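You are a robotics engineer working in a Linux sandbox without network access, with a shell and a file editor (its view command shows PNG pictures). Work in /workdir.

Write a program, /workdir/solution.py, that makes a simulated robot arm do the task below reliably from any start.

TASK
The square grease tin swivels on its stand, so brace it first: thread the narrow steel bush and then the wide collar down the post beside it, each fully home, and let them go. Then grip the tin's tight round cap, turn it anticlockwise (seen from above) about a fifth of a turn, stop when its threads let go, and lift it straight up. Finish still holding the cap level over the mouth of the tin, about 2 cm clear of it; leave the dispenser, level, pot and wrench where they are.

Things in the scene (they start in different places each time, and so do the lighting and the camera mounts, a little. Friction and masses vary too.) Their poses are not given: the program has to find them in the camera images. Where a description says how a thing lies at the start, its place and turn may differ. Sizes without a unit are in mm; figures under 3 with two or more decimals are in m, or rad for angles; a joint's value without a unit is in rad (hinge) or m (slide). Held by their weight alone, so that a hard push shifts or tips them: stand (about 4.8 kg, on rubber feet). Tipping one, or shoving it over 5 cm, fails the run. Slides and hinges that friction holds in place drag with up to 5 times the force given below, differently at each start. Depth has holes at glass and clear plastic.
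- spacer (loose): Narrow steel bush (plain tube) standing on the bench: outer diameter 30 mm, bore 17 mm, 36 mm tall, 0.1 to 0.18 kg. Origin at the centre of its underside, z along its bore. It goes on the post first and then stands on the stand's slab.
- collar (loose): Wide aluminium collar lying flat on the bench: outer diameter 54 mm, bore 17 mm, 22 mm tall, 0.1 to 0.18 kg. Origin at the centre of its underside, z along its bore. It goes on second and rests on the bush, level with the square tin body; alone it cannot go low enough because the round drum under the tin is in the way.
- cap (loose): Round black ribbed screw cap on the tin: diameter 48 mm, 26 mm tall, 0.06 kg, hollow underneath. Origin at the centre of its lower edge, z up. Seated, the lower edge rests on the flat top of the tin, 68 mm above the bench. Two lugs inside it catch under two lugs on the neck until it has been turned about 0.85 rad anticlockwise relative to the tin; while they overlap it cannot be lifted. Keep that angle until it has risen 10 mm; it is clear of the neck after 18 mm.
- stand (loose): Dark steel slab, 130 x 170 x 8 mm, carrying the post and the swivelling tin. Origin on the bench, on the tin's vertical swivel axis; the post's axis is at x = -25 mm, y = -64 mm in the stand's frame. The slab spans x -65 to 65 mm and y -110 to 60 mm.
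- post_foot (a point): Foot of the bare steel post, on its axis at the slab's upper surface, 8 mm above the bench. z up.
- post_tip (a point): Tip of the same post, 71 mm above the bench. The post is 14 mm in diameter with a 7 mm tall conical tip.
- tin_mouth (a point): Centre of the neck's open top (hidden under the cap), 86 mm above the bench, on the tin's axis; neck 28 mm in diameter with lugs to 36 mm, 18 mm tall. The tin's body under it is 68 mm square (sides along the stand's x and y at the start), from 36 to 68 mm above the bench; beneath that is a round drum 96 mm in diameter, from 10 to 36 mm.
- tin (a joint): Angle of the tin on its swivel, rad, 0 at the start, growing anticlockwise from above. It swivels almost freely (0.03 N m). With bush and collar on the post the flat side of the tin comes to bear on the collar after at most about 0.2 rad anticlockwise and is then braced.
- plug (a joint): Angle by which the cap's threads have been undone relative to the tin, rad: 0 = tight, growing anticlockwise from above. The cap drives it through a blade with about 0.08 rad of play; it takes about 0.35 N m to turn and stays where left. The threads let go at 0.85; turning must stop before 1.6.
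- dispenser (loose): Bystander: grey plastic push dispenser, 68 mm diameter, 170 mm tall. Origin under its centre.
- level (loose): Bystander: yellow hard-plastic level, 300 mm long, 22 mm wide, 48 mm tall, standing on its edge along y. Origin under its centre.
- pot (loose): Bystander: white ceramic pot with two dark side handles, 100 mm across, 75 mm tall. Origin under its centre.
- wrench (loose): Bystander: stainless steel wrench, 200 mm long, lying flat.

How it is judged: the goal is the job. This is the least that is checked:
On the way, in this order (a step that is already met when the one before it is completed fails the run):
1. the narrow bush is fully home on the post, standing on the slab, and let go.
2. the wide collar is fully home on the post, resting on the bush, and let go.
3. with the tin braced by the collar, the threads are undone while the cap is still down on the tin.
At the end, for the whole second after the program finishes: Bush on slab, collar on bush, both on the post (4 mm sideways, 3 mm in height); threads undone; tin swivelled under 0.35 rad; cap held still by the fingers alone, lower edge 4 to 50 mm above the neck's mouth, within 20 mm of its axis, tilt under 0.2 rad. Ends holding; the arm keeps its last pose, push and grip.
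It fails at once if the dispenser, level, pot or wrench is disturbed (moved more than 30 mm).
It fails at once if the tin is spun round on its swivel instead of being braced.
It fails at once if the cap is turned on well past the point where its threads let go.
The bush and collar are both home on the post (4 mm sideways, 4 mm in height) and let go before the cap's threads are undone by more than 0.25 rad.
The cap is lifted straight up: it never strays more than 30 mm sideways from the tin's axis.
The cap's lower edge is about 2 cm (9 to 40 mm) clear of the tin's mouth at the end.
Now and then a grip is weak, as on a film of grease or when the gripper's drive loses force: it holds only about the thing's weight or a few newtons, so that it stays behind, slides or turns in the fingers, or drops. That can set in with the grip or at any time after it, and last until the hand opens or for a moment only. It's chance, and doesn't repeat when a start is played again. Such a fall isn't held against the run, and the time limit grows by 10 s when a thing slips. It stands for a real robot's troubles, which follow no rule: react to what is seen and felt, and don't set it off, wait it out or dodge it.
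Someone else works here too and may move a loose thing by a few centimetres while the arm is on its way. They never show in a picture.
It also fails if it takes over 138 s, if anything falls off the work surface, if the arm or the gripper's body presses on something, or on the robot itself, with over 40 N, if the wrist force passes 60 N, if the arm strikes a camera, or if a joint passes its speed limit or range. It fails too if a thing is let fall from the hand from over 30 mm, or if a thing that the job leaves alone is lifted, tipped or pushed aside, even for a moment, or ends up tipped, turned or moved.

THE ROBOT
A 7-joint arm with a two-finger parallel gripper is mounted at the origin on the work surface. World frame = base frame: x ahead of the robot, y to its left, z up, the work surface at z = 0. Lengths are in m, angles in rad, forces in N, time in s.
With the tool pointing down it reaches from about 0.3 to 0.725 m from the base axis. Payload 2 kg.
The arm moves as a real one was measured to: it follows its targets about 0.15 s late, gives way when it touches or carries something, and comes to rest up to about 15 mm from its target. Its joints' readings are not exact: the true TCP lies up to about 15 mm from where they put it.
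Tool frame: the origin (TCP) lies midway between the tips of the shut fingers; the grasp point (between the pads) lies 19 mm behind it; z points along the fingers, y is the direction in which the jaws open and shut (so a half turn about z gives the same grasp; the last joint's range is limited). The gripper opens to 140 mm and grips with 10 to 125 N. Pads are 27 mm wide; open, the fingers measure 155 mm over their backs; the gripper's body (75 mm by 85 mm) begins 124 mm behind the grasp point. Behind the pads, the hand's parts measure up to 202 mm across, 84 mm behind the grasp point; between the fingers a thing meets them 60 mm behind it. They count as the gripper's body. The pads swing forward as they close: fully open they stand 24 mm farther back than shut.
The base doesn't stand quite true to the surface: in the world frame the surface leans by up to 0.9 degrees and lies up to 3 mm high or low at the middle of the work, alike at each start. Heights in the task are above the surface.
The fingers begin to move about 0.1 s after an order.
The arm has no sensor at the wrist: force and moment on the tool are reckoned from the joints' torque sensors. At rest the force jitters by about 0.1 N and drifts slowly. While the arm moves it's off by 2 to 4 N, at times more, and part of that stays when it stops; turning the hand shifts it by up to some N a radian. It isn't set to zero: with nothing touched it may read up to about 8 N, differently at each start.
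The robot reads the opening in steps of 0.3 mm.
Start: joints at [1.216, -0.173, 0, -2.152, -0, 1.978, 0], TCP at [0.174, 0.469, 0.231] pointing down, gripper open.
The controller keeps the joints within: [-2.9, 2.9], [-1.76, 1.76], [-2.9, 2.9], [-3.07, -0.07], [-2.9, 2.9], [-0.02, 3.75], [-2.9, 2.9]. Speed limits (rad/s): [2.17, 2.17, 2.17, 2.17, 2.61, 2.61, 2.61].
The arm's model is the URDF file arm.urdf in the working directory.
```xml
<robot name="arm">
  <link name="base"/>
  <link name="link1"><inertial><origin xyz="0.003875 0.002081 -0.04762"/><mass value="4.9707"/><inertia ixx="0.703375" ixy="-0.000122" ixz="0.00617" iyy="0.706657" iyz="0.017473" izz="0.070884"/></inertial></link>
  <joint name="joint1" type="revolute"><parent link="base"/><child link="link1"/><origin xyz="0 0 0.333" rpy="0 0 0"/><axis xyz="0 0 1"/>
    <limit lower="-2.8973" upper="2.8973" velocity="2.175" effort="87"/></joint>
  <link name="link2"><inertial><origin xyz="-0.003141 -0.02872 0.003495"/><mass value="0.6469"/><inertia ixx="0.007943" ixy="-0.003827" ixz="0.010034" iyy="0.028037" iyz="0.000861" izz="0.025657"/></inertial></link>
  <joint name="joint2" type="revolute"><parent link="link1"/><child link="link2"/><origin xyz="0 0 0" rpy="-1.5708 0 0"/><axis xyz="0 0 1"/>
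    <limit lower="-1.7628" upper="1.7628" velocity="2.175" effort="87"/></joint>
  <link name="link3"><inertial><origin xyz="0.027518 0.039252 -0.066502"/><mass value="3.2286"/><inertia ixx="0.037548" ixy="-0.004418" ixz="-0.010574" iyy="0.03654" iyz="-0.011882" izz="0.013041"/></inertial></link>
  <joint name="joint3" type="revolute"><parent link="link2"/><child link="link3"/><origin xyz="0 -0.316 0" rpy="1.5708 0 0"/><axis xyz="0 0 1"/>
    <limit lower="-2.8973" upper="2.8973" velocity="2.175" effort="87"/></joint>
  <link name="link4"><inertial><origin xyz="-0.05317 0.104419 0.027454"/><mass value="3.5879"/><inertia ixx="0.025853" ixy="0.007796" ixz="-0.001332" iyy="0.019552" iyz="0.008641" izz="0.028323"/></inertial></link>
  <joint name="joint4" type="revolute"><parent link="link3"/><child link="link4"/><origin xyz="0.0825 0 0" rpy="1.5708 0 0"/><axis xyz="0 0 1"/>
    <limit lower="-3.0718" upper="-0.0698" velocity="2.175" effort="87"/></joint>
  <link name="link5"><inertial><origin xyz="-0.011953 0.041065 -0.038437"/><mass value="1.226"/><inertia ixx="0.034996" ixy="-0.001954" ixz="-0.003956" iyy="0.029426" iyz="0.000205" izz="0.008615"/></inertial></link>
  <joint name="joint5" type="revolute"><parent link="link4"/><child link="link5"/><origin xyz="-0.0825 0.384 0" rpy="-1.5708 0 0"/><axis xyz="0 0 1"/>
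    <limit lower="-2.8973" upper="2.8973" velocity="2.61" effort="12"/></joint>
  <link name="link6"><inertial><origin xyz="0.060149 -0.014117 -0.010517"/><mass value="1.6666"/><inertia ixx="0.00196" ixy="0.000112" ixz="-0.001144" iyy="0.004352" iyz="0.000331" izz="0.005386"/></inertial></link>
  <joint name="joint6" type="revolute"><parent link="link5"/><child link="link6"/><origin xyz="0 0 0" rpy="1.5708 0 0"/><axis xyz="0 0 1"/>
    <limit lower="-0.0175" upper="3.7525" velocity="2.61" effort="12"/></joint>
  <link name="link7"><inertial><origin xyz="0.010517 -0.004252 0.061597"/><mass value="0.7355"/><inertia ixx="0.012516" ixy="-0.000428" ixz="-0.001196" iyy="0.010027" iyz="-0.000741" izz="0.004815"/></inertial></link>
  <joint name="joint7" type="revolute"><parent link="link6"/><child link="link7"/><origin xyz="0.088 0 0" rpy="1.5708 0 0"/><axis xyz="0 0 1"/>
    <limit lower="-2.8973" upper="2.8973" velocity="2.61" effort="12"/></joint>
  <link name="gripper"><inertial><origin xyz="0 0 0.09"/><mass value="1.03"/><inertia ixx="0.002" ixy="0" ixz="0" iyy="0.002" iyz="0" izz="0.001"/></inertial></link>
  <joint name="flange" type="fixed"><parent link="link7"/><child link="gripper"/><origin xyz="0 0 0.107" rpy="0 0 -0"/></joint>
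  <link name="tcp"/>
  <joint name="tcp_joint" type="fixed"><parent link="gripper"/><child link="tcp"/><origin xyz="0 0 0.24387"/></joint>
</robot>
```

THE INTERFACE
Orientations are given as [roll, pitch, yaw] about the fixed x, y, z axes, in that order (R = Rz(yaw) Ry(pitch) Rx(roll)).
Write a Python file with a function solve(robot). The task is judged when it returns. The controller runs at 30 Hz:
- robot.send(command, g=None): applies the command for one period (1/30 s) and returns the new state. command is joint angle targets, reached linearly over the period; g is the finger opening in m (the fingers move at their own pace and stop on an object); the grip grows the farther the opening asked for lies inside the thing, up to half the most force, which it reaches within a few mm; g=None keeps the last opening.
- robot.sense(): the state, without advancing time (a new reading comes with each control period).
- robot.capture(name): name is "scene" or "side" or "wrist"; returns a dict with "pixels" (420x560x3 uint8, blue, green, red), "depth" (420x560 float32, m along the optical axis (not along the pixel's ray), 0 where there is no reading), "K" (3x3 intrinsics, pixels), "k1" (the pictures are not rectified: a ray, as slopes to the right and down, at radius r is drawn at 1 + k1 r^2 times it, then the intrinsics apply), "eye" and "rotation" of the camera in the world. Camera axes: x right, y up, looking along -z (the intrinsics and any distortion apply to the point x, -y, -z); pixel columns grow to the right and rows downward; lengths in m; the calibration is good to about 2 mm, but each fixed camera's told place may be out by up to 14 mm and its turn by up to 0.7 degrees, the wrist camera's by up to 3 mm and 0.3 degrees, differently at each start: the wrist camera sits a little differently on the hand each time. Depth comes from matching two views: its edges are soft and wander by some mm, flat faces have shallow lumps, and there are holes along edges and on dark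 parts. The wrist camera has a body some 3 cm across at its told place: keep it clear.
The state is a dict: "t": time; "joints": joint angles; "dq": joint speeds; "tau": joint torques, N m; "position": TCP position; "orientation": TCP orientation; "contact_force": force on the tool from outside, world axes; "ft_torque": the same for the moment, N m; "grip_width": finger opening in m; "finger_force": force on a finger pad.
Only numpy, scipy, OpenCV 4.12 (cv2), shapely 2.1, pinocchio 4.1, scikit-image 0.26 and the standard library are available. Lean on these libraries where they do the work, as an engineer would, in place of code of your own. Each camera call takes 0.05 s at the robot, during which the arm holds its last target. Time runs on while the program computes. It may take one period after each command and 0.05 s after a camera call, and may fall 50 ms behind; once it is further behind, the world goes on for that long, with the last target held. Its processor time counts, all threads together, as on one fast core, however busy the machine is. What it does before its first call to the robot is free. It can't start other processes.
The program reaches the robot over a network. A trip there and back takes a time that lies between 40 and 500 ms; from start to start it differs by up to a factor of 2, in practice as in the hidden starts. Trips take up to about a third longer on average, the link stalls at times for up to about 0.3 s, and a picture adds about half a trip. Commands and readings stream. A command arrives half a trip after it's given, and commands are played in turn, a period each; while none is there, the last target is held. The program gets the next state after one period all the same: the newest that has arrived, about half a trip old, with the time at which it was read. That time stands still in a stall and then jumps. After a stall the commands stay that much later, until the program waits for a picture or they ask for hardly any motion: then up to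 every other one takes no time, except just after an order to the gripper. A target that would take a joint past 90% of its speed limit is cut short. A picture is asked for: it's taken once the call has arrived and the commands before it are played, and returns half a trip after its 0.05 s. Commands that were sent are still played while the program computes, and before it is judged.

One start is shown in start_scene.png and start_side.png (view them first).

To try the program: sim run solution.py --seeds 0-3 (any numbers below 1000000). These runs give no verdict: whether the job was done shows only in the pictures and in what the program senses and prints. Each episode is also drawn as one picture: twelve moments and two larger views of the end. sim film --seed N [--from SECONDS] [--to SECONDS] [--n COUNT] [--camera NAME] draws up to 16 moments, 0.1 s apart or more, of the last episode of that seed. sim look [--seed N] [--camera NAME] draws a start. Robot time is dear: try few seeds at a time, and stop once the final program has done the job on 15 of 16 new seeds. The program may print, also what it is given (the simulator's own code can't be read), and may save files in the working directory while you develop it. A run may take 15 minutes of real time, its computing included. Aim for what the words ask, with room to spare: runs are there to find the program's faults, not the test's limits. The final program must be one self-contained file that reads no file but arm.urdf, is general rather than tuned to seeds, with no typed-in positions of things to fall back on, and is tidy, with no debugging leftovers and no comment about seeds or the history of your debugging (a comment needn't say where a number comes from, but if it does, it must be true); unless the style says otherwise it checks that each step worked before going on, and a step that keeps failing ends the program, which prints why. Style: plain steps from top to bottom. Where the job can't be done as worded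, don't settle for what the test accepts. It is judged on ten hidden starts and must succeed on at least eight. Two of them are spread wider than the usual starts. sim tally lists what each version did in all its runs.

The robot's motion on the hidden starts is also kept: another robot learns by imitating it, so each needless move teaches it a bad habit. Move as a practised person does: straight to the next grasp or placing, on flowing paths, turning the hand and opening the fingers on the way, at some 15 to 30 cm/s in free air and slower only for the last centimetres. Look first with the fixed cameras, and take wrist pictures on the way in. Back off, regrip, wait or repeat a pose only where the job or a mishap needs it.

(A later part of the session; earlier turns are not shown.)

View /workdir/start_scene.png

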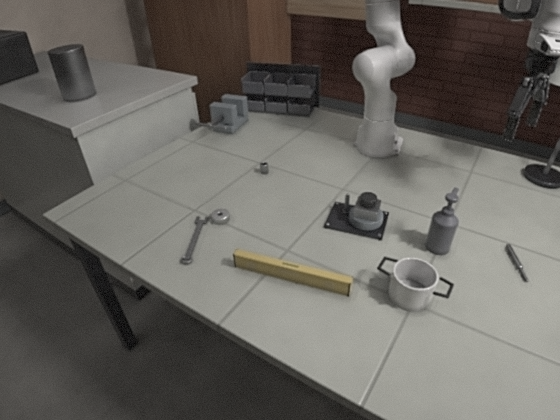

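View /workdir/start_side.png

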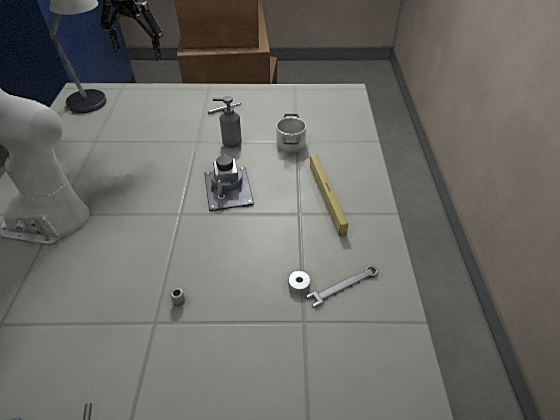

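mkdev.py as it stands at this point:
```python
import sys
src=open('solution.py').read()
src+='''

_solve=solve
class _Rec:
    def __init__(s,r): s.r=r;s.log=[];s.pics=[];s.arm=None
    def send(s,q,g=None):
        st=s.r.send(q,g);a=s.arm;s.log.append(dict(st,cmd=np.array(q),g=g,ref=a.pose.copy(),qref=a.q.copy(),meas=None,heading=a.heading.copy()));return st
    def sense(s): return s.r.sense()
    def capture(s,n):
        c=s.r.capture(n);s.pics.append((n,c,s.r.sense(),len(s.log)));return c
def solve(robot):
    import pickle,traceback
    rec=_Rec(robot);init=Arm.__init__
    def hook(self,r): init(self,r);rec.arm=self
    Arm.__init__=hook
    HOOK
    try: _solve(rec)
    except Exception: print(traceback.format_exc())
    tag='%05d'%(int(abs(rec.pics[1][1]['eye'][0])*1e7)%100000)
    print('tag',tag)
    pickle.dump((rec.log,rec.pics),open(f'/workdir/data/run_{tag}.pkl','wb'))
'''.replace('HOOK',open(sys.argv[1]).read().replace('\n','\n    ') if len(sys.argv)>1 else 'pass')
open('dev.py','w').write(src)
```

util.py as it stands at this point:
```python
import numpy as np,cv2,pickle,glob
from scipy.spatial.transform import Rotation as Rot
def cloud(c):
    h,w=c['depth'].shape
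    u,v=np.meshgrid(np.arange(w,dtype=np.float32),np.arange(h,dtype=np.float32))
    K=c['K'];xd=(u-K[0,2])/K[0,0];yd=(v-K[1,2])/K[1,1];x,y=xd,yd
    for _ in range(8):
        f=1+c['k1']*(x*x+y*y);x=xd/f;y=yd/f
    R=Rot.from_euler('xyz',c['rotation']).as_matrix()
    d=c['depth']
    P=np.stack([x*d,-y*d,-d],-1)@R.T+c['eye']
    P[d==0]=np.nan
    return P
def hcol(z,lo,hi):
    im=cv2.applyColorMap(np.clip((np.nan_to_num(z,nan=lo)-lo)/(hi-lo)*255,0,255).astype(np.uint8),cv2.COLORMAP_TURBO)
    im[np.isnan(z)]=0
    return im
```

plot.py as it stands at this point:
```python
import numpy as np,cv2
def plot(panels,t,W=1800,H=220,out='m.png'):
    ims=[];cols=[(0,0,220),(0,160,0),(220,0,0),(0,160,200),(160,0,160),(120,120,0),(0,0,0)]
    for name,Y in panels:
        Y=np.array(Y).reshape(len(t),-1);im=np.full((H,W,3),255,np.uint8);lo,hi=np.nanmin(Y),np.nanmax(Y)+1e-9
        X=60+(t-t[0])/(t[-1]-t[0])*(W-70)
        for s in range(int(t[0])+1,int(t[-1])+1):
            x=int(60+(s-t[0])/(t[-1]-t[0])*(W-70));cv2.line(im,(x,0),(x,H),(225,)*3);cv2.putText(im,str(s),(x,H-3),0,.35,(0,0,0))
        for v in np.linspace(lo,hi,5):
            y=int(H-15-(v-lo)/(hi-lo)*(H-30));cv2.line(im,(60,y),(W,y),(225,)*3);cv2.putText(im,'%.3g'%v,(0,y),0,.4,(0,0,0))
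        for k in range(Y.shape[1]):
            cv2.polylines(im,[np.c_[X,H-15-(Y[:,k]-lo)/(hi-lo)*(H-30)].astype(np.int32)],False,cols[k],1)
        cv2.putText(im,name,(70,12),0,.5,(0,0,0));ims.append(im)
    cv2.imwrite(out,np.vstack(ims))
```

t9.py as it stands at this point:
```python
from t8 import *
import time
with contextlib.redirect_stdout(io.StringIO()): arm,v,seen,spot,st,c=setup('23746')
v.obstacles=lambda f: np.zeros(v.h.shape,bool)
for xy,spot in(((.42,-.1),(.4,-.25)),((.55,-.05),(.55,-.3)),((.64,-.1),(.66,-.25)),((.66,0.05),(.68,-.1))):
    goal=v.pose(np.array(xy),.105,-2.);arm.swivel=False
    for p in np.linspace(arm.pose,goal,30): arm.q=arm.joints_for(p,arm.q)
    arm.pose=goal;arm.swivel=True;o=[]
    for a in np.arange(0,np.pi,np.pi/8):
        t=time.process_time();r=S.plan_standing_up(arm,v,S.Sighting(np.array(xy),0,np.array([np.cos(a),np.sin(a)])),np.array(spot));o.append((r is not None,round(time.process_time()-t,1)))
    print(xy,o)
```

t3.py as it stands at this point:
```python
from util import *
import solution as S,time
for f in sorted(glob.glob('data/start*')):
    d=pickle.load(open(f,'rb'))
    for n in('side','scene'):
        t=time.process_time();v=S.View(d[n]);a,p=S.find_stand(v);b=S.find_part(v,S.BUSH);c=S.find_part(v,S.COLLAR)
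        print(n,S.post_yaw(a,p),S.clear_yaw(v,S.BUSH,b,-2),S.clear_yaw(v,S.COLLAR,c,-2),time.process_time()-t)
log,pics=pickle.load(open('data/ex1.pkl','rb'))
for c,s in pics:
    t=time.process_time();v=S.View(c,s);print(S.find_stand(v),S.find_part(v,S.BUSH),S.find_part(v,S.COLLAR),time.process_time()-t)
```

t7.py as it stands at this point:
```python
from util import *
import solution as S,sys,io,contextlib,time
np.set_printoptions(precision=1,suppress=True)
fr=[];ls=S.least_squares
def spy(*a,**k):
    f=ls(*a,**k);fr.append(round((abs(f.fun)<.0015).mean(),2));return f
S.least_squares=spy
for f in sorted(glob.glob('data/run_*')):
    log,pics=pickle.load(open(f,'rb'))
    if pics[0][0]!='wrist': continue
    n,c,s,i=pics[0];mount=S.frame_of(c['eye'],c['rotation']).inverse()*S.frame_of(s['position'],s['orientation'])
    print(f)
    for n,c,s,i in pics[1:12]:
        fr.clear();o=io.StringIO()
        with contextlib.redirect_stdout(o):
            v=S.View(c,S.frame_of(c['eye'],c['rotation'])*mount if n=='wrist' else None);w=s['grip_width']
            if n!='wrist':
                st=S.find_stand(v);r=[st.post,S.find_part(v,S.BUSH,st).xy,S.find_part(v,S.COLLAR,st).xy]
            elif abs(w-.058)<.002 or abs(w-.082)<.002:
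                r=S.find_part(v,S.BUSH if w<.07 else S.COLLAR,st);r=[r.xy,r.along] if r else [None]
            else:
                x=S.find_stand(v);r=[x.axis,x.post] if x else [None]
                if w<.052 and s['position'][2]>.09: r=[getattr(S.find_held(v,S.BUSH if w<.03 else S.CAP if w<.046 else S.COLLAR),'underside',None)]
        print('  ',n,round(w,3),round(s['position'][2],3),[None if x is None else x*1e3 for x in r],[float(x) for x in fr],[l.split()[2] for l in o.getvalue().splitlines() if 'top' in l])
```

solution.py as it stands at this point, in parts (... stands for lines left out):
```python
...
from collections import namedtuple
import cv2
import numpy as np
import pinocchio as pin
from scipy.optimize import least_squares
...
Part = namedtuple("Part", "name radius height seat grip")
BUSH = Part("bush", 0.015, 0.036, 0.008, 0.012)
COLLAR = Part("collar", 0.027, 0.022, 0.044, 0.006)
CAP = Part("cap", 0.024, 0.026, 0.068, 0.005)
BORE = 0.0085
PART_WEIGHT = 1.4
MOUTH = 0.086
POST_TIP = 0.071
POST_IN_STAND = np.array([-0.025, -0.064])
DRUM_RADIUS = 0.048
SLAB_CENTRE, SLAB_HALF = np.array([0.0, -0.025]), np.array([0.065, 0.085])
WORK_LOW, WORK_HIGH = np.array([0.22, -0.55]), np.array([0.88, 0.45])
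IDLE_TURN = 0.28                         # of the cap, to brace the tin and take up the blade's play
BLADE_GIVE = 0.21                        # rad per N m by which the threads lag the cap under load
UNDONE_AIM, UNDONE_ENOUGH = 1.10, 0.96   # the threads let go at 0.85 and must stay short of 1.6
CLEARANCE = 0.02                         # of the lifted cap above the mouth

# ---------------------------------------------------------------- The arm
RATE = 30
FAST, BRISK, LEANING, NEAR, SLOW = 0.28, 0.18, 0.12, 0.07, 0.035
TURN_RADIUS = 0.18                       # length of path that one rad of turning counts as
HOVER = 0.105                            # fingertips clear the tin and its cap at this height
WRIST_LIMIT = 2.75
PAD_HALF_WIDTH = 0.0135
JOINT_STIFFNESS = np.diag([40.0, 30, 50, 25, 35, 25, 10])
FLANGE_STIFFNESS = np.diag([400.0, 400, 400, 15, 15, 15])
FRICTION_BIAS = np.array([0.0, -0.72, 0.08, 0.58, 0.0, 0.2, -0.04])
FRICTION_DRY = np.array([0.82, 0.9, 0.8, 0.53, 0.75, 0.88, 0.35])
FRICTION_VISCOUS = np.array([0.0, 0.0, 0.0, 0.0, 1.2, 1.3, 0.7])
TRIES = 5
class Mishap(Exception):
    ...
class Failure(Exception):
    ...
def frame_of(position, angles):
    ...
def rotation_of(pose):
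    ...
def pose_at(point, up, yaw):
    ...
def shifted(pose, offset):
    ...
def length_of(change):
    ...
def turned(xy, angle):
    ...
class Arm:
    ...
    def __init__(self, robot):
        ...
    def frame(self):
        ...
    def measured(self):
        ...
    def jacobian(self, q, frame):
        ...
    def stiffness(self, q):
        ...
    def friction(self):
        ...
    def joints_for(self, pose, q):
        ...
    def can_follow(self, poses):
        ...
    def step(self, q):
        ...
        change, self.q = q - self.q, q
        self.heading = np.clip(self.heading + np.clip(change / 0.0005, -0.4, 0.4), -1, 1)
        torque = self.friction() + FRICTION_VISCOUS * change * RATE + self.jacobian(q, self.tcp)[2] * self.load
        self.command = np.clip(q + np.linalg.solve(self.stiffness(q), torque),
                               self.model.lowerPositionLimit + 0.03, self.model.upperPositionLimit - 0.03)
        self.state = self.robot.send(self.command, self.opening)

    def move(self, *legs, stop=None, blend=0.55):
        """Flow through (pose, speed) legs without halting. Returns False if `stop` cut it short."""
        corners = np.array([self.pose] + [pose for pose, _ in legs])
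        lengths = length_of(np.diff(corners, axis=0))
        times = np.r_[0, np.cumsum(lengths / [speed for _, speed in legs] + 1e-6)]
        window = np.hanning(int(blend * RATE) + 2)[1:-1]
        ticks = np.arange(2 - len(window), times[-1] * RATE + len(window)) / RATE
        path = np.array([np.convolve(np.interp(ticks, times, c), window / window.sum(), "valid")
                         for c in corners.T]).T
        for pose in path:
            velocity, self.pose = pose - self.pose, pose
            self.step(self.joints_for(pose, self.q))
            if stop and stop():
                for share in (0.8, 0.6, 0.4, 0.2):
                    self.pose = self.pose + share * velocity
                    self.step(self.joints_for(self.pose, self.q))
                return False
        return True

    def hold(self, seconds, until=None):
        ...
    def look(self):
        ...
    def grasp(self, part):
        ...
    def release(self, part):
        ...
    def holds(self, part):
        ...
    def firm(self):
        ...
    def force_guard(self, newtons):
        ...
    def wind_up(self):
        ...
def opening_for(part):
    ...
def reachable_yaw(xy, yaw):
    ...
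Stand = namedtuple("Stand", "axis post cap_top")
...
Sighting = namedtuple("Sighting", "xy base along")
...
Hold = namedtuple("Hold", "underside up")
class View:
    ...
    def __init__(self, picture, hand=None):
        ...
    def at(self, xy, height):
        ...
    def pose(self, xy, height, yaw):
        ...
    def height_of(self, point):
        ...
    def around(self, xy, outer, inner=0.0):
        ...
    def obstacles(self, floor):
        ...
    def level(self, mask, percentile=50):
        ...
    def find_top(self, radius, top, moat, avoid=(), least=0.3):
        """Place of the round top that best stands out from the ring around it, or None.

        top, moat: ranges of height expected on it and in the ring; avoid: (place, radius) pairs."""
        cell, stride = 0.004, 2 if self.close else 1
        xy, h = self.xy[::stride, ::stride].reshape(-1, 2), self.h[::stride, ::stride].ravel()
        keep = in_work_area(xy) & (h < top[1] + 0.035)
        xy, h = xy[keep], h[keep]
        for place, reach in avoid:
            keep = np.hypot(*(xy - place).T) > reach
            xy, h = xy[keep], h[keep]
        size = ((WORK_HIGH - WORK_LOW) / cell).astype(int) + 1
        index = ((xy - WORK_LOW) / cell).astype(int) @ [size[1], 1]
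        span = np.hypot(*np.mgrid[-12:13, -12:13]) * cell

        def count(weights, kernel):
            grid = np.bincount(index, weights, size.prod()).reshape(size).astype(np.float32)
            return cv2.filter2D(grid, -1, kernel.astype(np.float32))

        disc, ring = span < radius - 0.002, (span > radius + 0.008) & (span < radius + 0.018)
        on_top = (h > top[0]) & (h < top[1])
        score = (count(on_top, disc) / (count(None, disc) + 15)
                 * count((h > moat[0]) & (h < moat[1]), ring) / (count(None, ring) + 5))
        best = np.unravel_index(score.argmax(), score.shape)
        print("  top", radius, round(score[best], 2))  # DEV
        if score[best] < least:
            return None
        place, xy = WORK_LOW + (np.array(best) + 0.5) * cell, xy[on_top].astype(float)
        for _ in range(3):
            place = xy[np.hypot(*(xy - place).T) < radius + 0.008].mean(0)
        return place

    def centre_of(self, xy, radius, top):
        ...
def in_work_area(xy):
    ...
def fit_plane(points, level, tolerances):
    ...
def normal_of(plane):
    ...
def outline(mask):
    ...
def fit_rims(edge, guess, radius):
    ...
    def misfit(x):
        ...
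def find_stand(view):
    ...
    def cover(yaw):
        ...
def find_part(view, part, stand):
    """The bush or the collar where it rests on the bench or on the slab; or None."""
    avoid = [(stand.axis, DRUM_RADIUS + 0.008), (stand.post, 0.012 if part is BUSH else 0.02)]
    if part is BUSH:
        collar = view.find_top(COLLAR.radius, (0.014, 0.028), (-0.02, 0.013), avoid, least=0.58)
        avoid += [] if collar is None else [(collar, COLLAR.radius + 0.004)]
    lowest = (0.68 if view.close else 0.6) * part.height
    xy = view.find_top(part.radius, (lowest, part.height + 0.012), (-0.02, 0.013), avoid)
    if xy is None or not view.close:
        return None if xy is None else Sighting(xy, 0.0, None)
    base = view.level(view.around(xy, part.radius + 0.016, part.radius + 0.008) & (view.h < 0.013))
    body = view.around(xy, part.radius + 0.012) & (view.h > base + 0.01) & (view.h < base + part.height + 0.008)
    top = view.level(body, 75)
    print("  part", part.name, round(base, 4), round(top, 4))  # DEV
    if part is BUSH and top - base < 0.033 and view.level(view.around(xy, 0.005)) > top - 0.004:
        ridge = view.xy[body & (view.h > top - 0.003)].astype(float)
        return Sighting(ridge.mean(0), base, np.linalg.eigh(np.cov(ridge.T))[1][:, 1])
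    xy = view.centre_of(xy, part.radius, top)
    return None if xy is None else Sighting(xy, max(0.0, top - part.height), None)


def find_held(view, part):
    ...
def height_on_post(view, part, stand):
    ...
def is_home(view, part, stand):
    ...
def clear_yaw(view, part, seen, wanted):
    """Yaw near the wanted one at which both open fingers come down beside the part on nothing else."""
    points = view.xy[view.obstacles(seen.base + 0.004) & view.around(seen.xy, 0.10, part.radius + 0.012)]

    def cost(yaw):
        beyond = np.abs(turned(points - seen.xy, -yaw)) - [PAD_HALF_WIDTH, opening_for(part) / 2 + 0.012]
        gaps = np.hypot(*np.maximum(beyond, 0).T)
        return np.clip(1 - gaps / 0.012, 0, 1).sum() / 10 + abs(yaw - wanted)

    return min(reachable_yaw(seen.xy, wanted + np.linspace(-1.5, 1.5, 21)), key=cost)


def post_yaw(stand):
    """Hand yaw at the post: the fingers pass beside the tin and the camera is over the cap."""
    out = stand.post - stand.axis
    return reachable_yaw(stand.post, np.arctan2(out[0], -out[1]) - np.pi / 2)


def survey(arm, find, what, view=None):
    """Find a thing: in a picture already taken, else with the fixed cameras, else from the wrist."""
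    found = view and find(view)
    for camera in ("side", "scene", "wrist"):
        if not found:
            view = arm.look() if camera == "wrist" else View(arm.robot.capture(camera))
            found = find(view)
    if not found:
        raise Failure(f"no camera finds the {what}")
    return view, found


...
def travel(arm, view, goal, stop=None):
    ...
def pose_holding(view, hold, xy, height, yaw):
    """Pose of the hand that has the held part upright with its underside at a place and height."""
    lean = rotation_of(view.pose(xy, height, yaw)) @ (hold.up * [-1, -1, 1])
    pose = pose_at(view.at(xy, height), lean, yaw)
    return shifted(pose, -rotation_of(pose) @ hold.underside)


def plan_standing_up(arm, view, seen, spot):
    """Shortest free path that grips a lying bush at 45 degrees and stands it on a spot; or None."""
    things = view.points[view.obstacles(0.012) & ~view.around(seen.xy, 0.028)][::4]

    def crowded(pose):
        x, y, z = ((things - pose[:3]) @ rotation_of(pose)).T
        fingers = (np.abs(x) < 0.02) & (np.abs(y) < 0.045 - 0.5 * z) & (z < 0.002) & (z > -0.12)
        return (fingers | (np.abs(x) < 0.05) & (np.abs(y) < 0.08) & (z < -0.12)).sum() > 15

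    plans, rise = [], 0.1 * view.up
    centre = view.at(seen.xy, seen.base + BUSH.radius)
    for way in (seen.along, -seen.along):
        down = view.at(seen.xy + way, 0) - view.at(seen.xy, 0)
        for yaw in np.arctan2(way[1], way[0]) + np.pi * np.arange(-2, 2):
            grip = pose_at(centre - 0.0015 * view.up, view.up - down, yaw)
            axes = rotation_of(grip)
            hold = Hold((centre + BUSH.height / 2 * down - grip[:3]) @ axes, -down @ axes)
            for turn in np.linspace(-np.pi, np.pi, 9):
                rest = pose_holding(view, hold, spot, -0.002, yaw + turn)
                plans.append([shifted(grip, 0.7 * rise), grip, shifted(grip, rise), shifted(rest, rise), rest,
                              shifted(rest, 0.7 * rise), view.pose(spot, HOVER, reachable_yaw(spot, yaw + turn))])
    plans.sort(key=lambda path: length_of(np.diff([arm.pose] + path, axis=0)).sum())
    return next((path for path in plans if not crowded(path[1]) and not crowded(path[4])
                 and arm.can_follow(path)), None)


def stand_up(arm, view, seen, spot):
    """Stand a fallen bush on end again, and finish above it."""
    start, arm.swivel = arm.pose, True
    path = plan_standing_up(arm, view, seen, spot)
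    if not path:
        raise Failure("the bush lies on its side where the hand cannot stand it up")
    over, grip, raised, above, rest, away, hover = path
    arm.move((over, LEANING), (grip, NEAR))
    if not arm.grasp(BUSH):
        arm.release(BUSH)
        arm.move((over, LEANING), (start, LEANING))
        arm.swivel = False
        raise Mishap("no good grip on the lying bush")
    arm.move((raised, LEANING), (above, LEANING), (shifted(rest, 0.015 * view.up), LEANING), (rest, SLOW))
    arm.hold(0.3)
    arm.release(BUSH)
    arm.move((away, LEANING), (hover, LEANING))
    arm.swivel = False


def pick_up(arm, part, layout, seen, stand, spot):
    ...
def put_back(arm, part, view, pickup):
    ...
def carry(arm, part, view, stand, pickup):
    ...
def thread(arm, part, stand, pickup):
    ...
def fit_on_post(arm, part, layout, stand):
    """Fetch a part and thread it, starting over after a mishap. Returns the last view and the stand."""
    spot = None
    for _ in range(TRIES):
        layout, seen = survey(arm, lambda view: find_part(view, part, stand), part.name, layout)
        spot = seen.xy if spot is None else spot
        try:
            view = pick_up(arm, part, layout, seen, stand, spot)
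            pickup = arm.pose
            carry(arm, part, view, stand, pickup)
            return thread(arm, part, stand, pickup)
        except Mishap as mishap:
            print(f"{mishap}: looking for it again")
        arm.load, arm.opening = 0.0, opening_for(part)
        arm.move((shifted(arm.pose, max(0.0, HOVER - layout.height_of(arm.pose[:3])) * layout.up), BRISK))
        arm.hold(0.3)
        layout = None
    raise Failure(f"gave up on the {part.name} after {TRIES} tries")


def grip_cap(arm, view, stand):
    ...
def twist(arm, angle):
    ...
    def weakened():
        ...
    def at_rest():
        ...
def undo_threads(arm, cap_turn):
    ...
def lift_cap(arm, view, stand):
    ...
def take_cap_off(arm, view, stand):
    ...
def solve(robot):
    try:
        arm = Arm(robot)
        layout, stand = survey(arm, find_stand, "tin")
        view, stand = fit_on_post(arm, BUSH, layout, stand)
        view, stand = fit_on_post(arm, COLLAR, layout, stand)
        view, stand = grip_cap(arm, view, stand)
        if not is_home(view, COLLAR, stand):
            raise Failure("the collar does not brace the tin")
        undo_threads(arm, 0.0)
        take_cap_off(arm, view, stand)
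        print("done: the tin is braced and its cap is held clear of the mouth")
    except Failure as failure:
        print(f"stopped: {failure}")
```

```bash
cd /workdir; python3 - <<'E'
s=open('solution.py').read()
def R(a,b):
    global s
    assert s.count(a)==1,(s.count(a),a)
    s=s.replace(a,b)
R("def plan_standing_up(arm, view, seen, spot):","def plan_standing_up(arm, view, seen, spot, lean):")
R("grips a lying bush at 45 degrees and","grips a lying bush with the hand leaning and")
R("view.up - down, yaw)","view.up - np.tan(lean) * down, yaw)")
R("(np.abs(x) < 0.05) & (np.abs(y) < 0.08) & (z < -0.12))","(np.abs(x + 0.025) < 0.075) & (np.abs(y) < 0.08) & (z < -0.12))")
R("    path = plan_standing_up(arm, view, seen, spot)","    path = plan_standing_up(arm, view, seen, spot, 0.79) or plan_standing_up(arm, view, seen, spot, 0.55)")
open('solution.py','w').write(s)
E
sed -i 's/np.array(spot));o/np.array(spot),.55);o/' t9.py; OMP_NUM_THREADS=1 python3 t9.py;  python3 mkdev.py hook_drop.py; sim run dev.py --seeds 12,14 | grep -v -E "held|  top"
```

```text
(0.42, -0.1) [(True, 0.0), (True, 0.0), (True, 0.0), (True, 0.0), (True, 0.0), (True, 0.0), (True, 0.0), (True, 0.0)]
(0.55, -0.05) [(True, 0.0), (True, 0.0), (True, 0.0), (True, 0.0), (True, 0.0), (True, 0.0), (True, 0.0), (True, 0.0)]
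(0.64, -0.1) [(True, 0.1), (True, 0.0), (True, 0.0), (True, 0.0), (True, 0.0), (True, 0.0), (True, 0.0), (True, 0.0)]
(0.66, 0.05) [(True, 0.0), (True, 0.0), (True, 0.0), (True, 0.0), (True, 0.0), (True, 0.0), (True, 0.0), (True, 0.0)]
seed 12: ran (43.15 s, 0.2 s of it while the program computed)
  peaks (forces smoothed over 0.04 s; joint_speed as a share of its limit): {'wrist_N': 10.66, 'joint_speed': 1.0}
  printed:
      part bush 0.0 0.0352
      yaw change 0.0
      grasp 7.8917 [-0.2 -0.2 -0.5  1.2 -0.9 -2. ]
      on post 11.9667 nan [ 0.4707 -0.007 ] [ 0.1  0.4  0.6 -2.8  1.8  1.2]
    the bush slipped out of the fingers: looking for it again
      part bush 1e-04 0.0407
    the bush is not standing under the hand: looking for it again
      part bush 1e-04 0.0281
    the bush lies on its side: standing it up
      part bush 1e-04 0.0354
      yaw change 0.0
      grasp 35.1333 [-1.  -1.5 -1.4 -2.6  0.3 -1.5]
      on post 37.725 nan [ 0.4707 -0.0072] [ 1.4 -0.4  1.3 -2.2 -2.  -2.6]
      on post 40.8667 0.0079 [ 0.4709 -0.0064] [ 1.2  0.2  4.   2.1 -4.5 -2.4]
    stopped: test over, bush home
    tag 24884
seed 14: ran (36.4 s, 0.21 s of it while the program computed)
  peaks (forces smoothed over 0.04 s; joint_speed as a share of its limit): {'wrist_N': 11.17, 'joint_speed': 0.44}
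  printed:
      part bush -0.0 0.0353
      yaw change 0.0
      grasp 7.95 [-0.4 -0.8 -0.8 -2.2 -0.9 -1.4]
    the bush slipped out of the fingers: looking for it again
      part bush 1e-04 0.0284
    the bush lies on its side: standing it up
      part bush 0.0 0.0353
      yaw change 0.0
      grasp 28.0 [ 0.5  0.9 -0.7  0.5 -2.2 -0.5]
      on post 31.0833 nan [0.5329 0.0293] [-0.1  3.3  1.3  1.6  1.1 -3.1]
      on post 34.0417 0.0081 [0.5322 0.0307] [ 0.3  2.2  4.5  4.8 -3.  -1. ]
    stopped: test over, bush home
    tag 23746
seed 12 drawn, picture: /workdir/pics/film_36_12.png
seed 14 drawn, picture: /workdir/pics/film_36_14.png
2 run
```

```bash
cd /workdir; python3 -c "
from util import *;from plot import plot
log,pics=pickle.load(open('data/run_24884.pkl','rb'));log=[l for l in log if l['t']>11]
g=lambda k:np.array([l[k] for l in log]);t=g('t')
plot([('dq',g('dq')),('dqref',np.gradient(g('qref'),axis=0)*30),('dcmd',np.gradient(g('cmd'),axis=0)*30),('q',g('joints')),('ref',g('ref')[:,3:])],t,H=260)
I=[c['pixels'] for n,c,s,i in pics if n=='wrist'][3:7];cv2.imwrite('m2.png',np.hstack(I))"
```

View /workdir/m.png

View /workdir/m2.png

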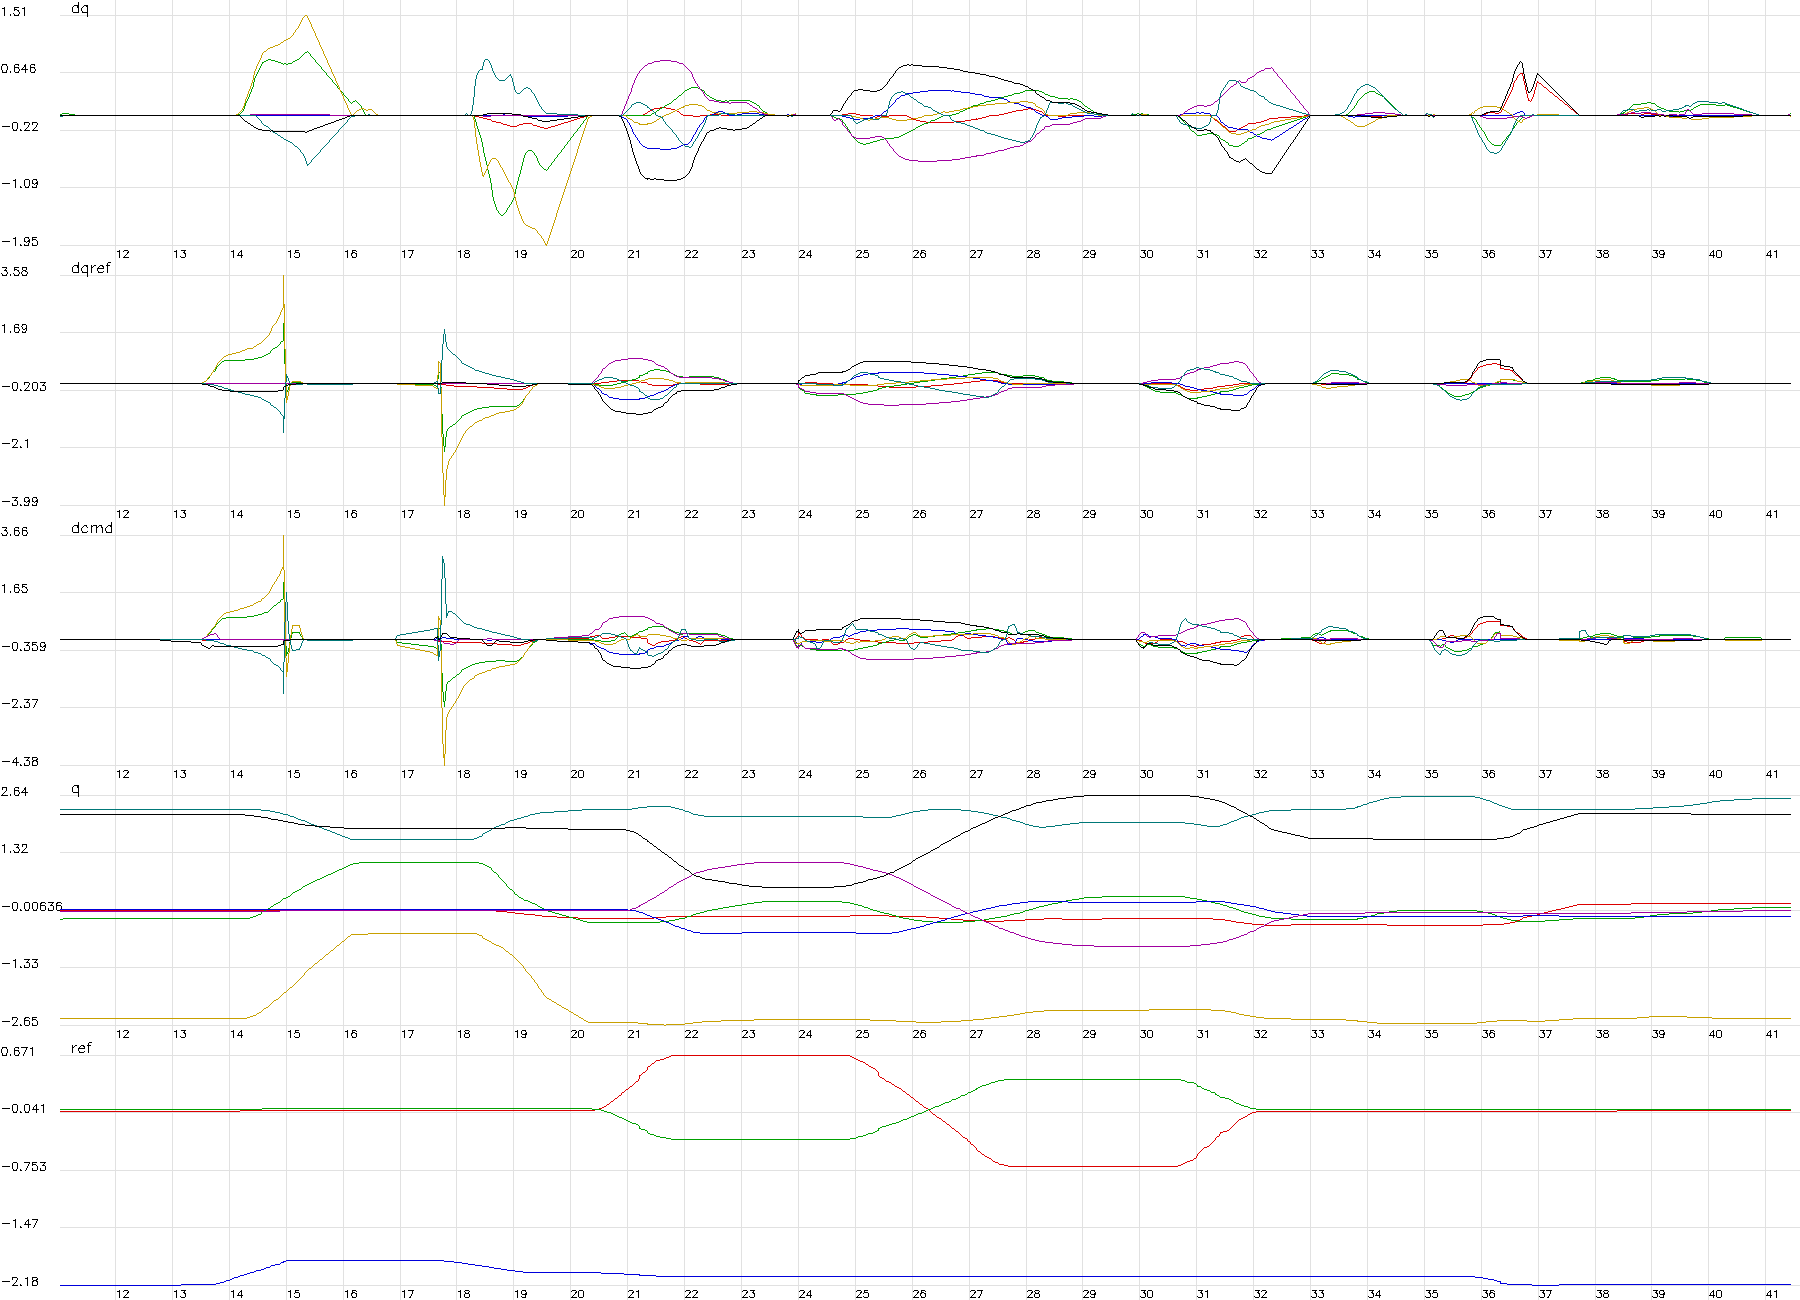

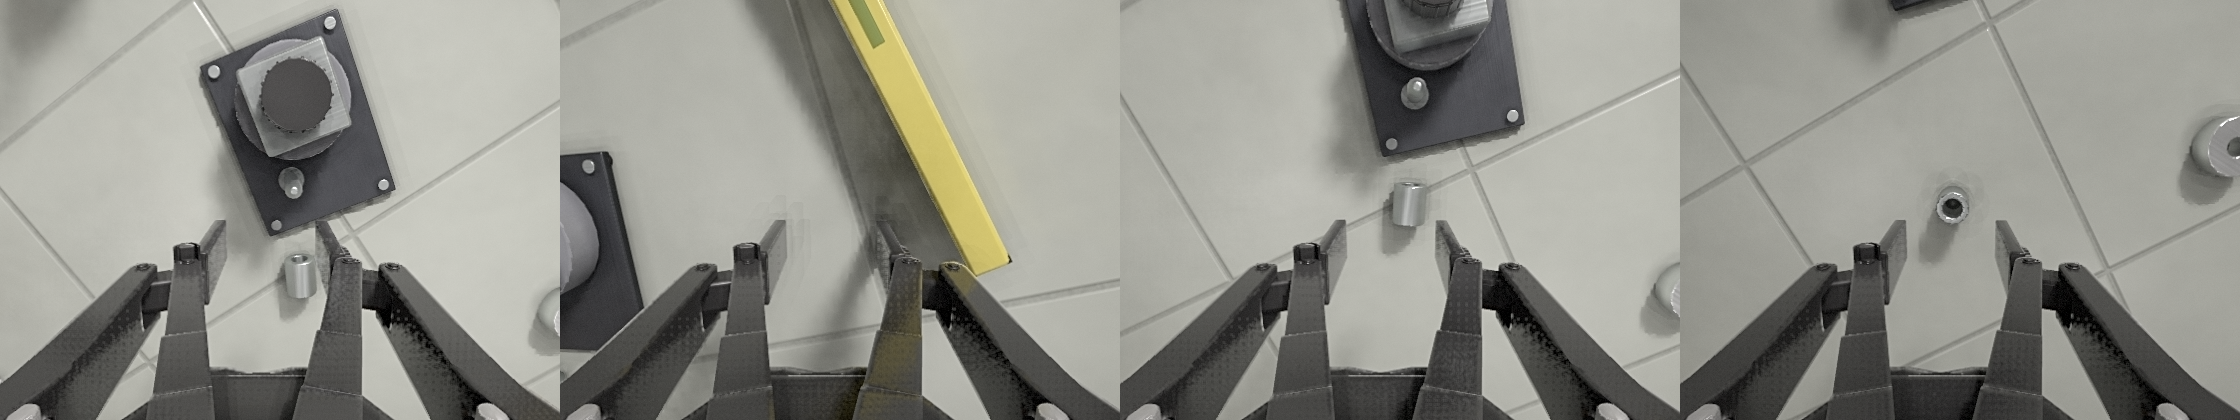

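```bash
cd /workdir; python3 - <<'E'
s=open('solution.py').read()
def R(a,b):
    global s
    assert s.count(a)==1,(s.count(a),a)
    s=s.replace(a,b)
R('''        score = (count(on_top, disc) / (count(None, disc) + 15)
''','''        score = ((count(on_top, disc) - 2 * count(h > top[1], disc)) / (count(None, disc) + 15)
''')
R("keep = in_work_area(xy) & (h < top[1] + 0.035)","keep = in_work_area(xy) & (h < top[1] + 0.035) & (np.hypot(*xy.T) < REACH + radius)")
R("WRIST_LIMIT = 2.75\n","REACH = 0.76\nWRIST_LIMIT = 2.75\nJOINT_SPEED = 1.3\n")
R('''    lowest = (0.68 if view.close else 0.6) * part.height
    xy = view.find_top(part.radius, (lowest, part.height + 0.012), (-0.02, 0.013), avoid)
''','''    # From afar a small top is blurred and seems lower; from close by it may be told on the slab too.
    top = (0.68 * part.height, part.height + 0.01) if view.close else (0.6 * part.height, part.height + 0.006)
    xy = view.find_top(part.radius, top, (-0.02, 0.013), avoid)
''')
R('''            self.step(self.joints_for(pose, self.q))
            if stop''','''            self.glide(pose)
            if stop''')
R('''                    self.step(self.joints_for(self.pose, self.q))''','''                    self.glide(self.pose)''')
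R('''    def move(self''','''    def glide(self, pose):
        """To the next pose of a path: in one period, or in more if a joint would turn too fast."""
        goal = self.joints_for(pose, self.q)
        periods = int(np.abs(goal - self.q).max() * RATE / JOINT_SPEED) + 1
        for q in np.linspace(self.q, goal, periods + 1)[1:]:
            self.step(q)

    def move(self''')
R('''def survey(arm, find, what, view=None):
    """Find a thing: in a picture already taken, else with the fixed cameras, else from the wrist."""
    found = view and find(view)
    for camera in ("side", "scene", "wrist"):''','''def survey(arm, find, what, cameras, view=None):
    """Find a thing in a picture already taken, or else with each camera in turn."""
    found = view and find(view)
    for camera in cameras:''')
R('survey(arm, find_stand, "tin")','survey(arm, find_stand, "tin", FIXED_CAMERAS)')
R("    spot = None\n","    spot, cameras = None, FIXED_CAMERAS\n")
R("part.name, layout)","part.name, cameras, layout)")
R("        layout = None\n",'        layout, cameras = None, ["wrist"] + FIXED_CAMERAS\n')
R("TRIES = 5\n",'FIXED_CAMERAS = ["side", "scene"]\nTRIES = 5\n')
open('solution.py','w').write(s)
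E
cat > t11.py <<'E'
from util import *
import solution as S,io,contextlib
def sc(f):
    o=io.StringIO()
    with contextlib.redirect_stdout(o): r=f()
    return r,[l.split()[2] for l in o.getvalue().splitlines() if 'top' in l][-1]
C=[(f,n,pickle.load(open(f,'rb'))[n]) for f in sorted(glob.glob('data/start*')) for n in('side','scene')]
for f in sorted(glob.glob('data/run_*')): C+=[(f,p[0],p[1]) for p in pickle.load(open(f,'rb'))[1] if p[0]!='wrist'][:3]
for f,n,c in C:
    v=S.View(c);st,a=sc(lambda:S.find_stand(v));o=[a]
    if not st: print(f,n,'no stand',a);continue
    b,x=sc(lambda:S.find_part(v,S.BUSH,st));k,y=sc(lambda:S.find_part(v,S.COLLAR,st))
    h=v.h.copy()
    if b: v.h[v.around(b.xy,.03)]=0
    x2=sc(lambda:S.find_part(v,S.BUSH,st))[1];v.h=h.copy()
    if k: v.h[v.around(k.xy,.04)]=0
    y2=sc(lambda:S.find_part(v,S.COLLAR,st))[1];v.h=h.copy();v.h[v.around(st.axis,.05)]=0;a2=sc(lambda:S.find_stand(v))[1];v.h=h
    w=S.post_yaw(st)
    print(f[-9:],n,'tin',a,a2,'bush',x,x2,'collar',y,y2,'yaw',round(w,2),[round(float(S.clear_yaw(v,p,s,w)-w),2) for p,s in((S.BUSH,b),(S.COLLAR,k)) if s])
E
python3 t11.py
```

```text
51802.pkl side tin 0.75 0.02 bush 0.71 0.23 collar 0.82 0.28 yaw -2.03 [0.45, 0.0]
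51802.pkl scene tin 0.85 0.02 bush 0.59 0.25 collar 0.79 0.35 yaw -2.11 [0.0, 0.0]
15087.pkl side tin 0.79 0.02 bush 0.61 0.23 collar 0.88 0.37 yaw -1.89 [0.0, 0.0]
15087.pkl scene tin 0.75 0.02 bush 0.22 0.22 collar 0.81 0.21 yaw -1.97 [0.0]
75957.pkl side tin 0.77 0.02 bush 0.7 0.19 collar 0.84 0.24 yaw -2.28 [0.6, 0.0]
75957.pkl scene tin 0.81 0.02 bush 0.44 0.19 collar 0.8 0.3 yaw -2.27 [0.0, -0.3]
38871.pkl side tin 0.74 0.01 bush 0.69 0.23 collar 0.87 0.29 yaw -1.63 [0.0, 0.0]
38871.pkl scene tin 0.46 0.02 bush 0.49 0.32 collar 0.38 0.28 yaw -1.74 [-0.15, 0.0]
23510.pkl side tin 0.74 0.03 bush 0.71 0.23 collar 0.83 0.28 yaw -2.26 [0.75, 0.0]
23510.pkl scene tin 0.8 0.07 bush 0.44 0.25 collar 0.82 0.29 yaw -2.32 [0.0, 0.0]
58328.pkl side tin 0.81 0.01 bush 0.77 0.23 collar 0.85 0.32 yaw -2.09 [0.15, 0.0]
58328.pkl scene tin 0.86 0.03 bush 0.37 0.17 collar 0.72 0.19 yaw -2.17 [0.0, -0.45]
05572.pkl side tin 0.77 0.02 bush 0.7 0.19 collar 0.84 0.24 yaw -2.28 [0.6, 0.0]
05572.pkl side tin 0.41 0.05 bush 0.68 0.24 collar 0.87 0.24 yaw -2.2 [0.6, 0.15]
05572.pkl side tin 0.45 0.04 bush 0.67 0.25 collar 0.86 0.26 yaw -2.24 [0.6, 0.0]
06677.pkl side tin 0.81 0.01 bush 0.77 0.23 collar 0.85 0.32 yaw -2.09 [0.15, 0.0]
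15793.pkl side tin 0.79 0.02 bush 0.61 0.23 collar 0.88 0.37 yaw -1.89 [0.0, 0.0]
18551.pkl side tin 0.82 0.02 bush 0.73 0.23 collar 0.89 0.38 yaw -2.14 [0.6, 0.0]
18919.pkl side tin 0.82 0.02 bush 0.75 0.2 collar 0.88 0.32 yaw -2.12 [0.6, 1.35]
data/run_18919.pkl side no stand 0.06
20237.pkl side tin 0.74 0.01 bush 0.69 0.23 collar 0.87 0.29 yaw -1.63 [0.0, 0.0]
20237.pkl side tin 0.79 0.03 bush 0.73 0.22 collar 0.85 0.28 yaw -1.62 [0.0, 0.0]
22029.pkl side tin 0.78 0.03 bush 0.68 0.22 collar 0.83 0.46 yaw -2.03 [0.15, 0.0]
23746.pkl side tin 0.82 0.01 bush 0.68 0.24 collar 0.86 0.33 yaw -1.66 [0.0, 0.0]
23746.pkl side tin 0.42 0.0 bush 0.68 0.31 collar 0.86 0.31 yaw -1.49 [0.0, 0.0]
24884.pkl side tin 0.82 0.01 bush 0.76 0.21 collar 0.81 0.33 yaw -2.18 [0.45, 0.0]
24884.pkl side tin 0.78 0.03 bush 0.43 0.22 collar 0.79 0.38 yaw -2.2 [0.15, 0.0]
24884.pkl side tin 0.79 0.02 bush 0.51 0.2 collar 0.82 0.38 yaw -2.2 [0.15, 0.0]
38697.pkl side tin 0.77 0.02 bush 0.71 0.26 collar 0.87 0.28 yaw -1.75 [0.0, 0.0]
46651.pkl side tin 0.72 0.02 bush 0.65 0.18 collar 0.86 0.42 yaw -1.72 [0.0, 0.0]
73176.pkl side tin 0.74 0.03 bush 0.71 0.23 collar 0.83 0.28 yaw -2.26 [0.75, 0.0]
87043.pkl side tin 0.82 0.01 bush 0.69 0.17 collar 0.86 0.35 yaw -2.18 [0.15, 0.0]
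87897.pkl side tin 0.74 0.04 bush 0.66 0.23 collar 0.86 0.3 yaw -2.11 [0.3, 0.15]
87897.pkl side tin 0.38 0.1 bush 0.65 0.2 collar 0.88 0.24 yaw -2.27 [0.3, 0.3]
91116.pkl side tin 0.74 0.01 bush 0.68 0.17 collar 0.82 0.22 yaw -2.02 [0.3, 0.0]
```

```bash
cd /workdir; sed -i 's/view.around(seen.xy, 0.10, part.radius + 0.012)\]/view.around(seen.xy, 0.10, part.radius + smear)]/; s/^    points = view.xy\[view.obstacles/    smear = 0.012 if view.close else 0.028    # of the part'"'"'s own soft edge\n&/' solution.py; python3 t11.py | awk '{print $NF, $(NF-1)}' | tr '\n' ' '
cat > hook_multi.py <<'E'
global take_cap_off,find_held,twist,lift_cap,carry
_send=rec.send;F=dict(mode=None,n=0,aim=False,tw=False,lf=False,cd=False)
def send(q,g=None):
    m=F['mode'];F['n']+=1
    if m and g>0.06 and F['n']>3: F['mode']=m=None
    if m=='collar' and 36<F['n']<44: g=0.058
    weak=m=='twist' and F['n']>42
    if weak: g=0.0488
    if m=='lift' and 40<F['n']<48: g=0.053
    st=_send(q,g)
    if m=='twist' and HIDE: st=dict(st,finger_force=61.)
    return st
rec.send=send
_fh,_tw,_lf,_ca,_lc=find_held,twist,lift_cap,carry,take_cap_off
def find_held(v,p):
    h=_fh(v,p)
    if not F['aim']: F['aim']=True;return Hold(h.underside+[0.009,0,0],h.up)
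    return h
def carry(arm,part,*a):
    if part is COLLAR and not F['cd']: F.update(cd=True,mode='collar',n=0)
    return _ca(arm,part,*a)
def twist(*a):
    if not F['tw']: F.update(tw=True,mode='twist',n=0)
    return _tw(*a)
def lift_cap(*a):
    if not F['lf']: F.update(lf=True,mode='lift',n=0)
    return _lf(*a)
def take_cap_off(arm,view,stand):
    _lc(arm,view,stand)
    arm.move((shifted(arm.pose,rotation_of(arm.pose)[:,0]*.06),.1));arm.hold(.3);arm.look()
E
for x in "15 False" "16 True"; do set -- $x; sed "s/HIDE/$2/" hook_multi.py > h.py; python3 mkdev.py h.py; sim run dev.py --seeds $1 | grep -v -E "  top|  part|drawn" | tee out.txt; python3 plug.py $(awk '/tag /{print $2}' out.txt); done
```

```text
0.0] [0.0, 0.0] [0.0, 0.0] [0.0, [0.0] -1.97 0.0] [0.0, 0.0] [0.0, 0.0] [0.0, 0.0] [0.0, 0.0] [0.3, 0.0] [0.0, 0.0] [0.0, 0.0] [0.0, 0.0] [0.0, 0.0] [0.0, 0.0] [0.3, 0.0] [0.0, 0.0] [0.0, 0.0] [0.0, -0.76] [0.0, 0.06 stand 0.0] [0.0, 0.0] [0.0, 0.0] [0.0, 0.0] [0.0, 0.0] [0.0, 0.0] [0.0, 0.0] [0.0, 0.0] [0.0, 0.0] [0.0, 0.0] [0.0, 0.0] [0.3, 0.0] [0.0, 0.0] [0.0, 0.0] [0.0, 0.0] [0.0, seed 15: ran (62.28 s, 0.29 s of it while the program computed)
  peaks (forces smoothed over 0.04 s; joint_speed as a share of its limit): {'wrist_N': 56.18, 'joint_speed': 0.38}
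  printed:
      yaw change 0.0
      grasp 8.0 [-1.  -0.1 -2.5  0.2 -1.6 -1.9]
      on post 11.2333 nan [0.439 0.094] [-0.5  0.9  2.  -2.7  1.1 -4.9]
      held bush [-1.5  3.8] [  3.7   3.9 -25. ]
      on post 13.975 nan [0.438  0.0936] [ 12.    3.7  44.5   9.7 -40.2  -4.9]
      held bush [-1.8  3.6] [-72.4  17.8 -25.6]
      on post 16.0083 nan [0.439  0.0937] [ 0.9 -0.1  3.4 -1.9 -2.5 -0.6]
      held bush [-1.8  3.6] [-103.     1.4  -25.8]
      on post 18.9667 0.0079 [0.4384 0.0946] [ 1.   0.5  3.8  0.  -4.9 -0.7]
      yaw change 0.0
      grasp 23.8667 [-0.3 -0.6 -0.8  1.  -0.9 -2.1]
    the grip on the collar went weak: gripping it again
    no good grip on the collar: looking for it again
      yaw change 0.0
      grasp 33.05 [ 0.1 -0.  -1.1  1.7 -1.6 -1.9]
    the grip on the collar went weak: gripping it again
      on post 38.2167 nan [0.4389 0.0934] [ 0.6  1.5  0.8 -3.   0.5 -3.7]
      held collar [-3.6  3.9] [ -2.1   3.2 -14.8]
      on post 40.5417 0.0439 [0.4386 0.0944] [ 1.2  0.7  4.3  1.7 -4.6 -2.3]
      twist 46.6583 0.802 drag 8.85 False
      undone 0.312
    the cap turned in the fingers: gripping it again
      twist 50.55 0.995 drag 1.11 True
      undone 1.074
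    the cap slipped out of the fingers: gripping it again
      held cap [-3.1  3.8] [  5.5  -2.1 -21. ]
      lifted 58.7 0.02047574919382647 Hold(underside=array([-0.00310315,  0.00381848,  0.00492783]), up=array([ 0.,  0., -1.]))
    done: the tin is braced and its cap is held clear of the mouth
    tag 64829
1 run
64829 tin 0.160 plug 1.112
seed 16: ran (89.7 s, 0.26 s of it while the program computed)
  peaks (forces smoothed over 0.04 s; joint_speed as a share of its limit): {'wrist_N': 55.13, 'joint_speed': 0.36}; upsets: ['spacer was moved 20 mm at 4.6 s']
  printed:
      yaw change 0.0
      grasp 8.1333 [-0.5 -0.4 -1.   0.3 -0.6 -2.4]
      on post 11.275 nan [0.424  0.1177] [-1.6  1.9  1.8 -0.7  4.  -4.9]
      held bush [-2.2  1.4] [  6.   10.3 -24.1]
      on post 14.1583 nan [0.4231 0.1176] [  3.7   2.8  49.8   5.7 -20.7  -4.7]
      held bush [-2.7  1.6] [-69.6  17.  -24.6]
      on post 16.4 nan [0.424  0.1178] [ 1.   0.5  3.2 -2.7 -0.8 -0.3]
      held bush [-2.5  1.5] [-15.5   5.4 -24.2]
      on post 19.2583 0.0081 [0.4235 0.1187] [ 0.6  0.6  4.4  3.6 -3.  -2.3]
      yaw change 0.0
      grasp 25.0083 [-0.8 -0.8 -0.8 -0.5 -0.4 -2.2]
    the collar slipped out of the fingers: looking for it again
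      yaw change 0.0
      grasp 32.875 [-0.2 -0.7 -1.   1.3 -1.1 -2.1]
    the grip on the collar went weak: gripping it again
    no good grip on the collar: looking for it again
      yaw change 0.0
      grasp 42.65 [ 0.1  0.2 -0.9  2.2 -1.3 -1.9]
    the grip on the collar went weak: gripping it again
      on post 47.75 nan [0.4241 0.1176] [-0.5  0.7  1.1 -2.6  0.7 -4.7]
      held collar [-2.2  1.4] [ -3.7   2.2 -14.9]
      on post 50.1 0.0443 [0.4233 0.1184] [ 0.9  0.5  4.8  2.2 -4.3 -2.2]
      twist 58.0083 1.624 drag 0.23 True
      undone 1.297
      held cap [-4.1  1.4] [ 10.1  -5.2 -20.4]
      lifted 58.8417 -0.017785918922843494 Hold(underside=array([-0.00408086,  0.00140883,  0.00553872]), up=array([ 0.,  0., -1.]))
    the cap does not rise with the hand: gripping it again
      held cap [-2.2  1.5] [-17.2   3.9 -21.3]
      lifted 67.9333 -0.01586743300511563 Hold(underside=array([-0.00217647,  0.00150101,  0.00475376]), up=array([ 0.,  0., -1.]))
    the lugs still hold the cap: turning it farther
      twist 71.5667 0.609 drag 1.08 True
      undone 1.083
      held cap [-2.3  1.4] [-21.9   0.3 -21.2]
      lifted 73.9583 -0.015606495281705338 Hold(underside=array([-0.00225726,  0.00141798,  0.00480104]), up=array([ 0.,  0., -1.]))
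    the lugs still hold the cap: turning it farther
      twist 77.5583 0.596 drag 1.44 True
      undone 0.995
      held cap [-2.3  1.3] [-22.8   1.2 -21.3]
      lifted 79.9833 -0.015362183665723408 Hold(underside=array([-0.00227072,  0.00133941,  0.00478652]), up=array([ 0.,  0., -1.]))
    the lugs still hold the cap: turning it farther
      twist 83.6 0.615 drag 1.21 True
      undone 1.06
      held cap [-2.4  1.4] [ -1.6   0.1 -21.4]
      lifted 85.8667 0.018759211781080545 Hold(underside=array([-0.00237882,  0.00142766,  0.0045622 ]), up=array([ 0.,  0., -1.]))
    done: the tin is braced and its cap is held clear of the mouth
    tag 94420
1 run
94420 tin 0.262 plug 0.663
```

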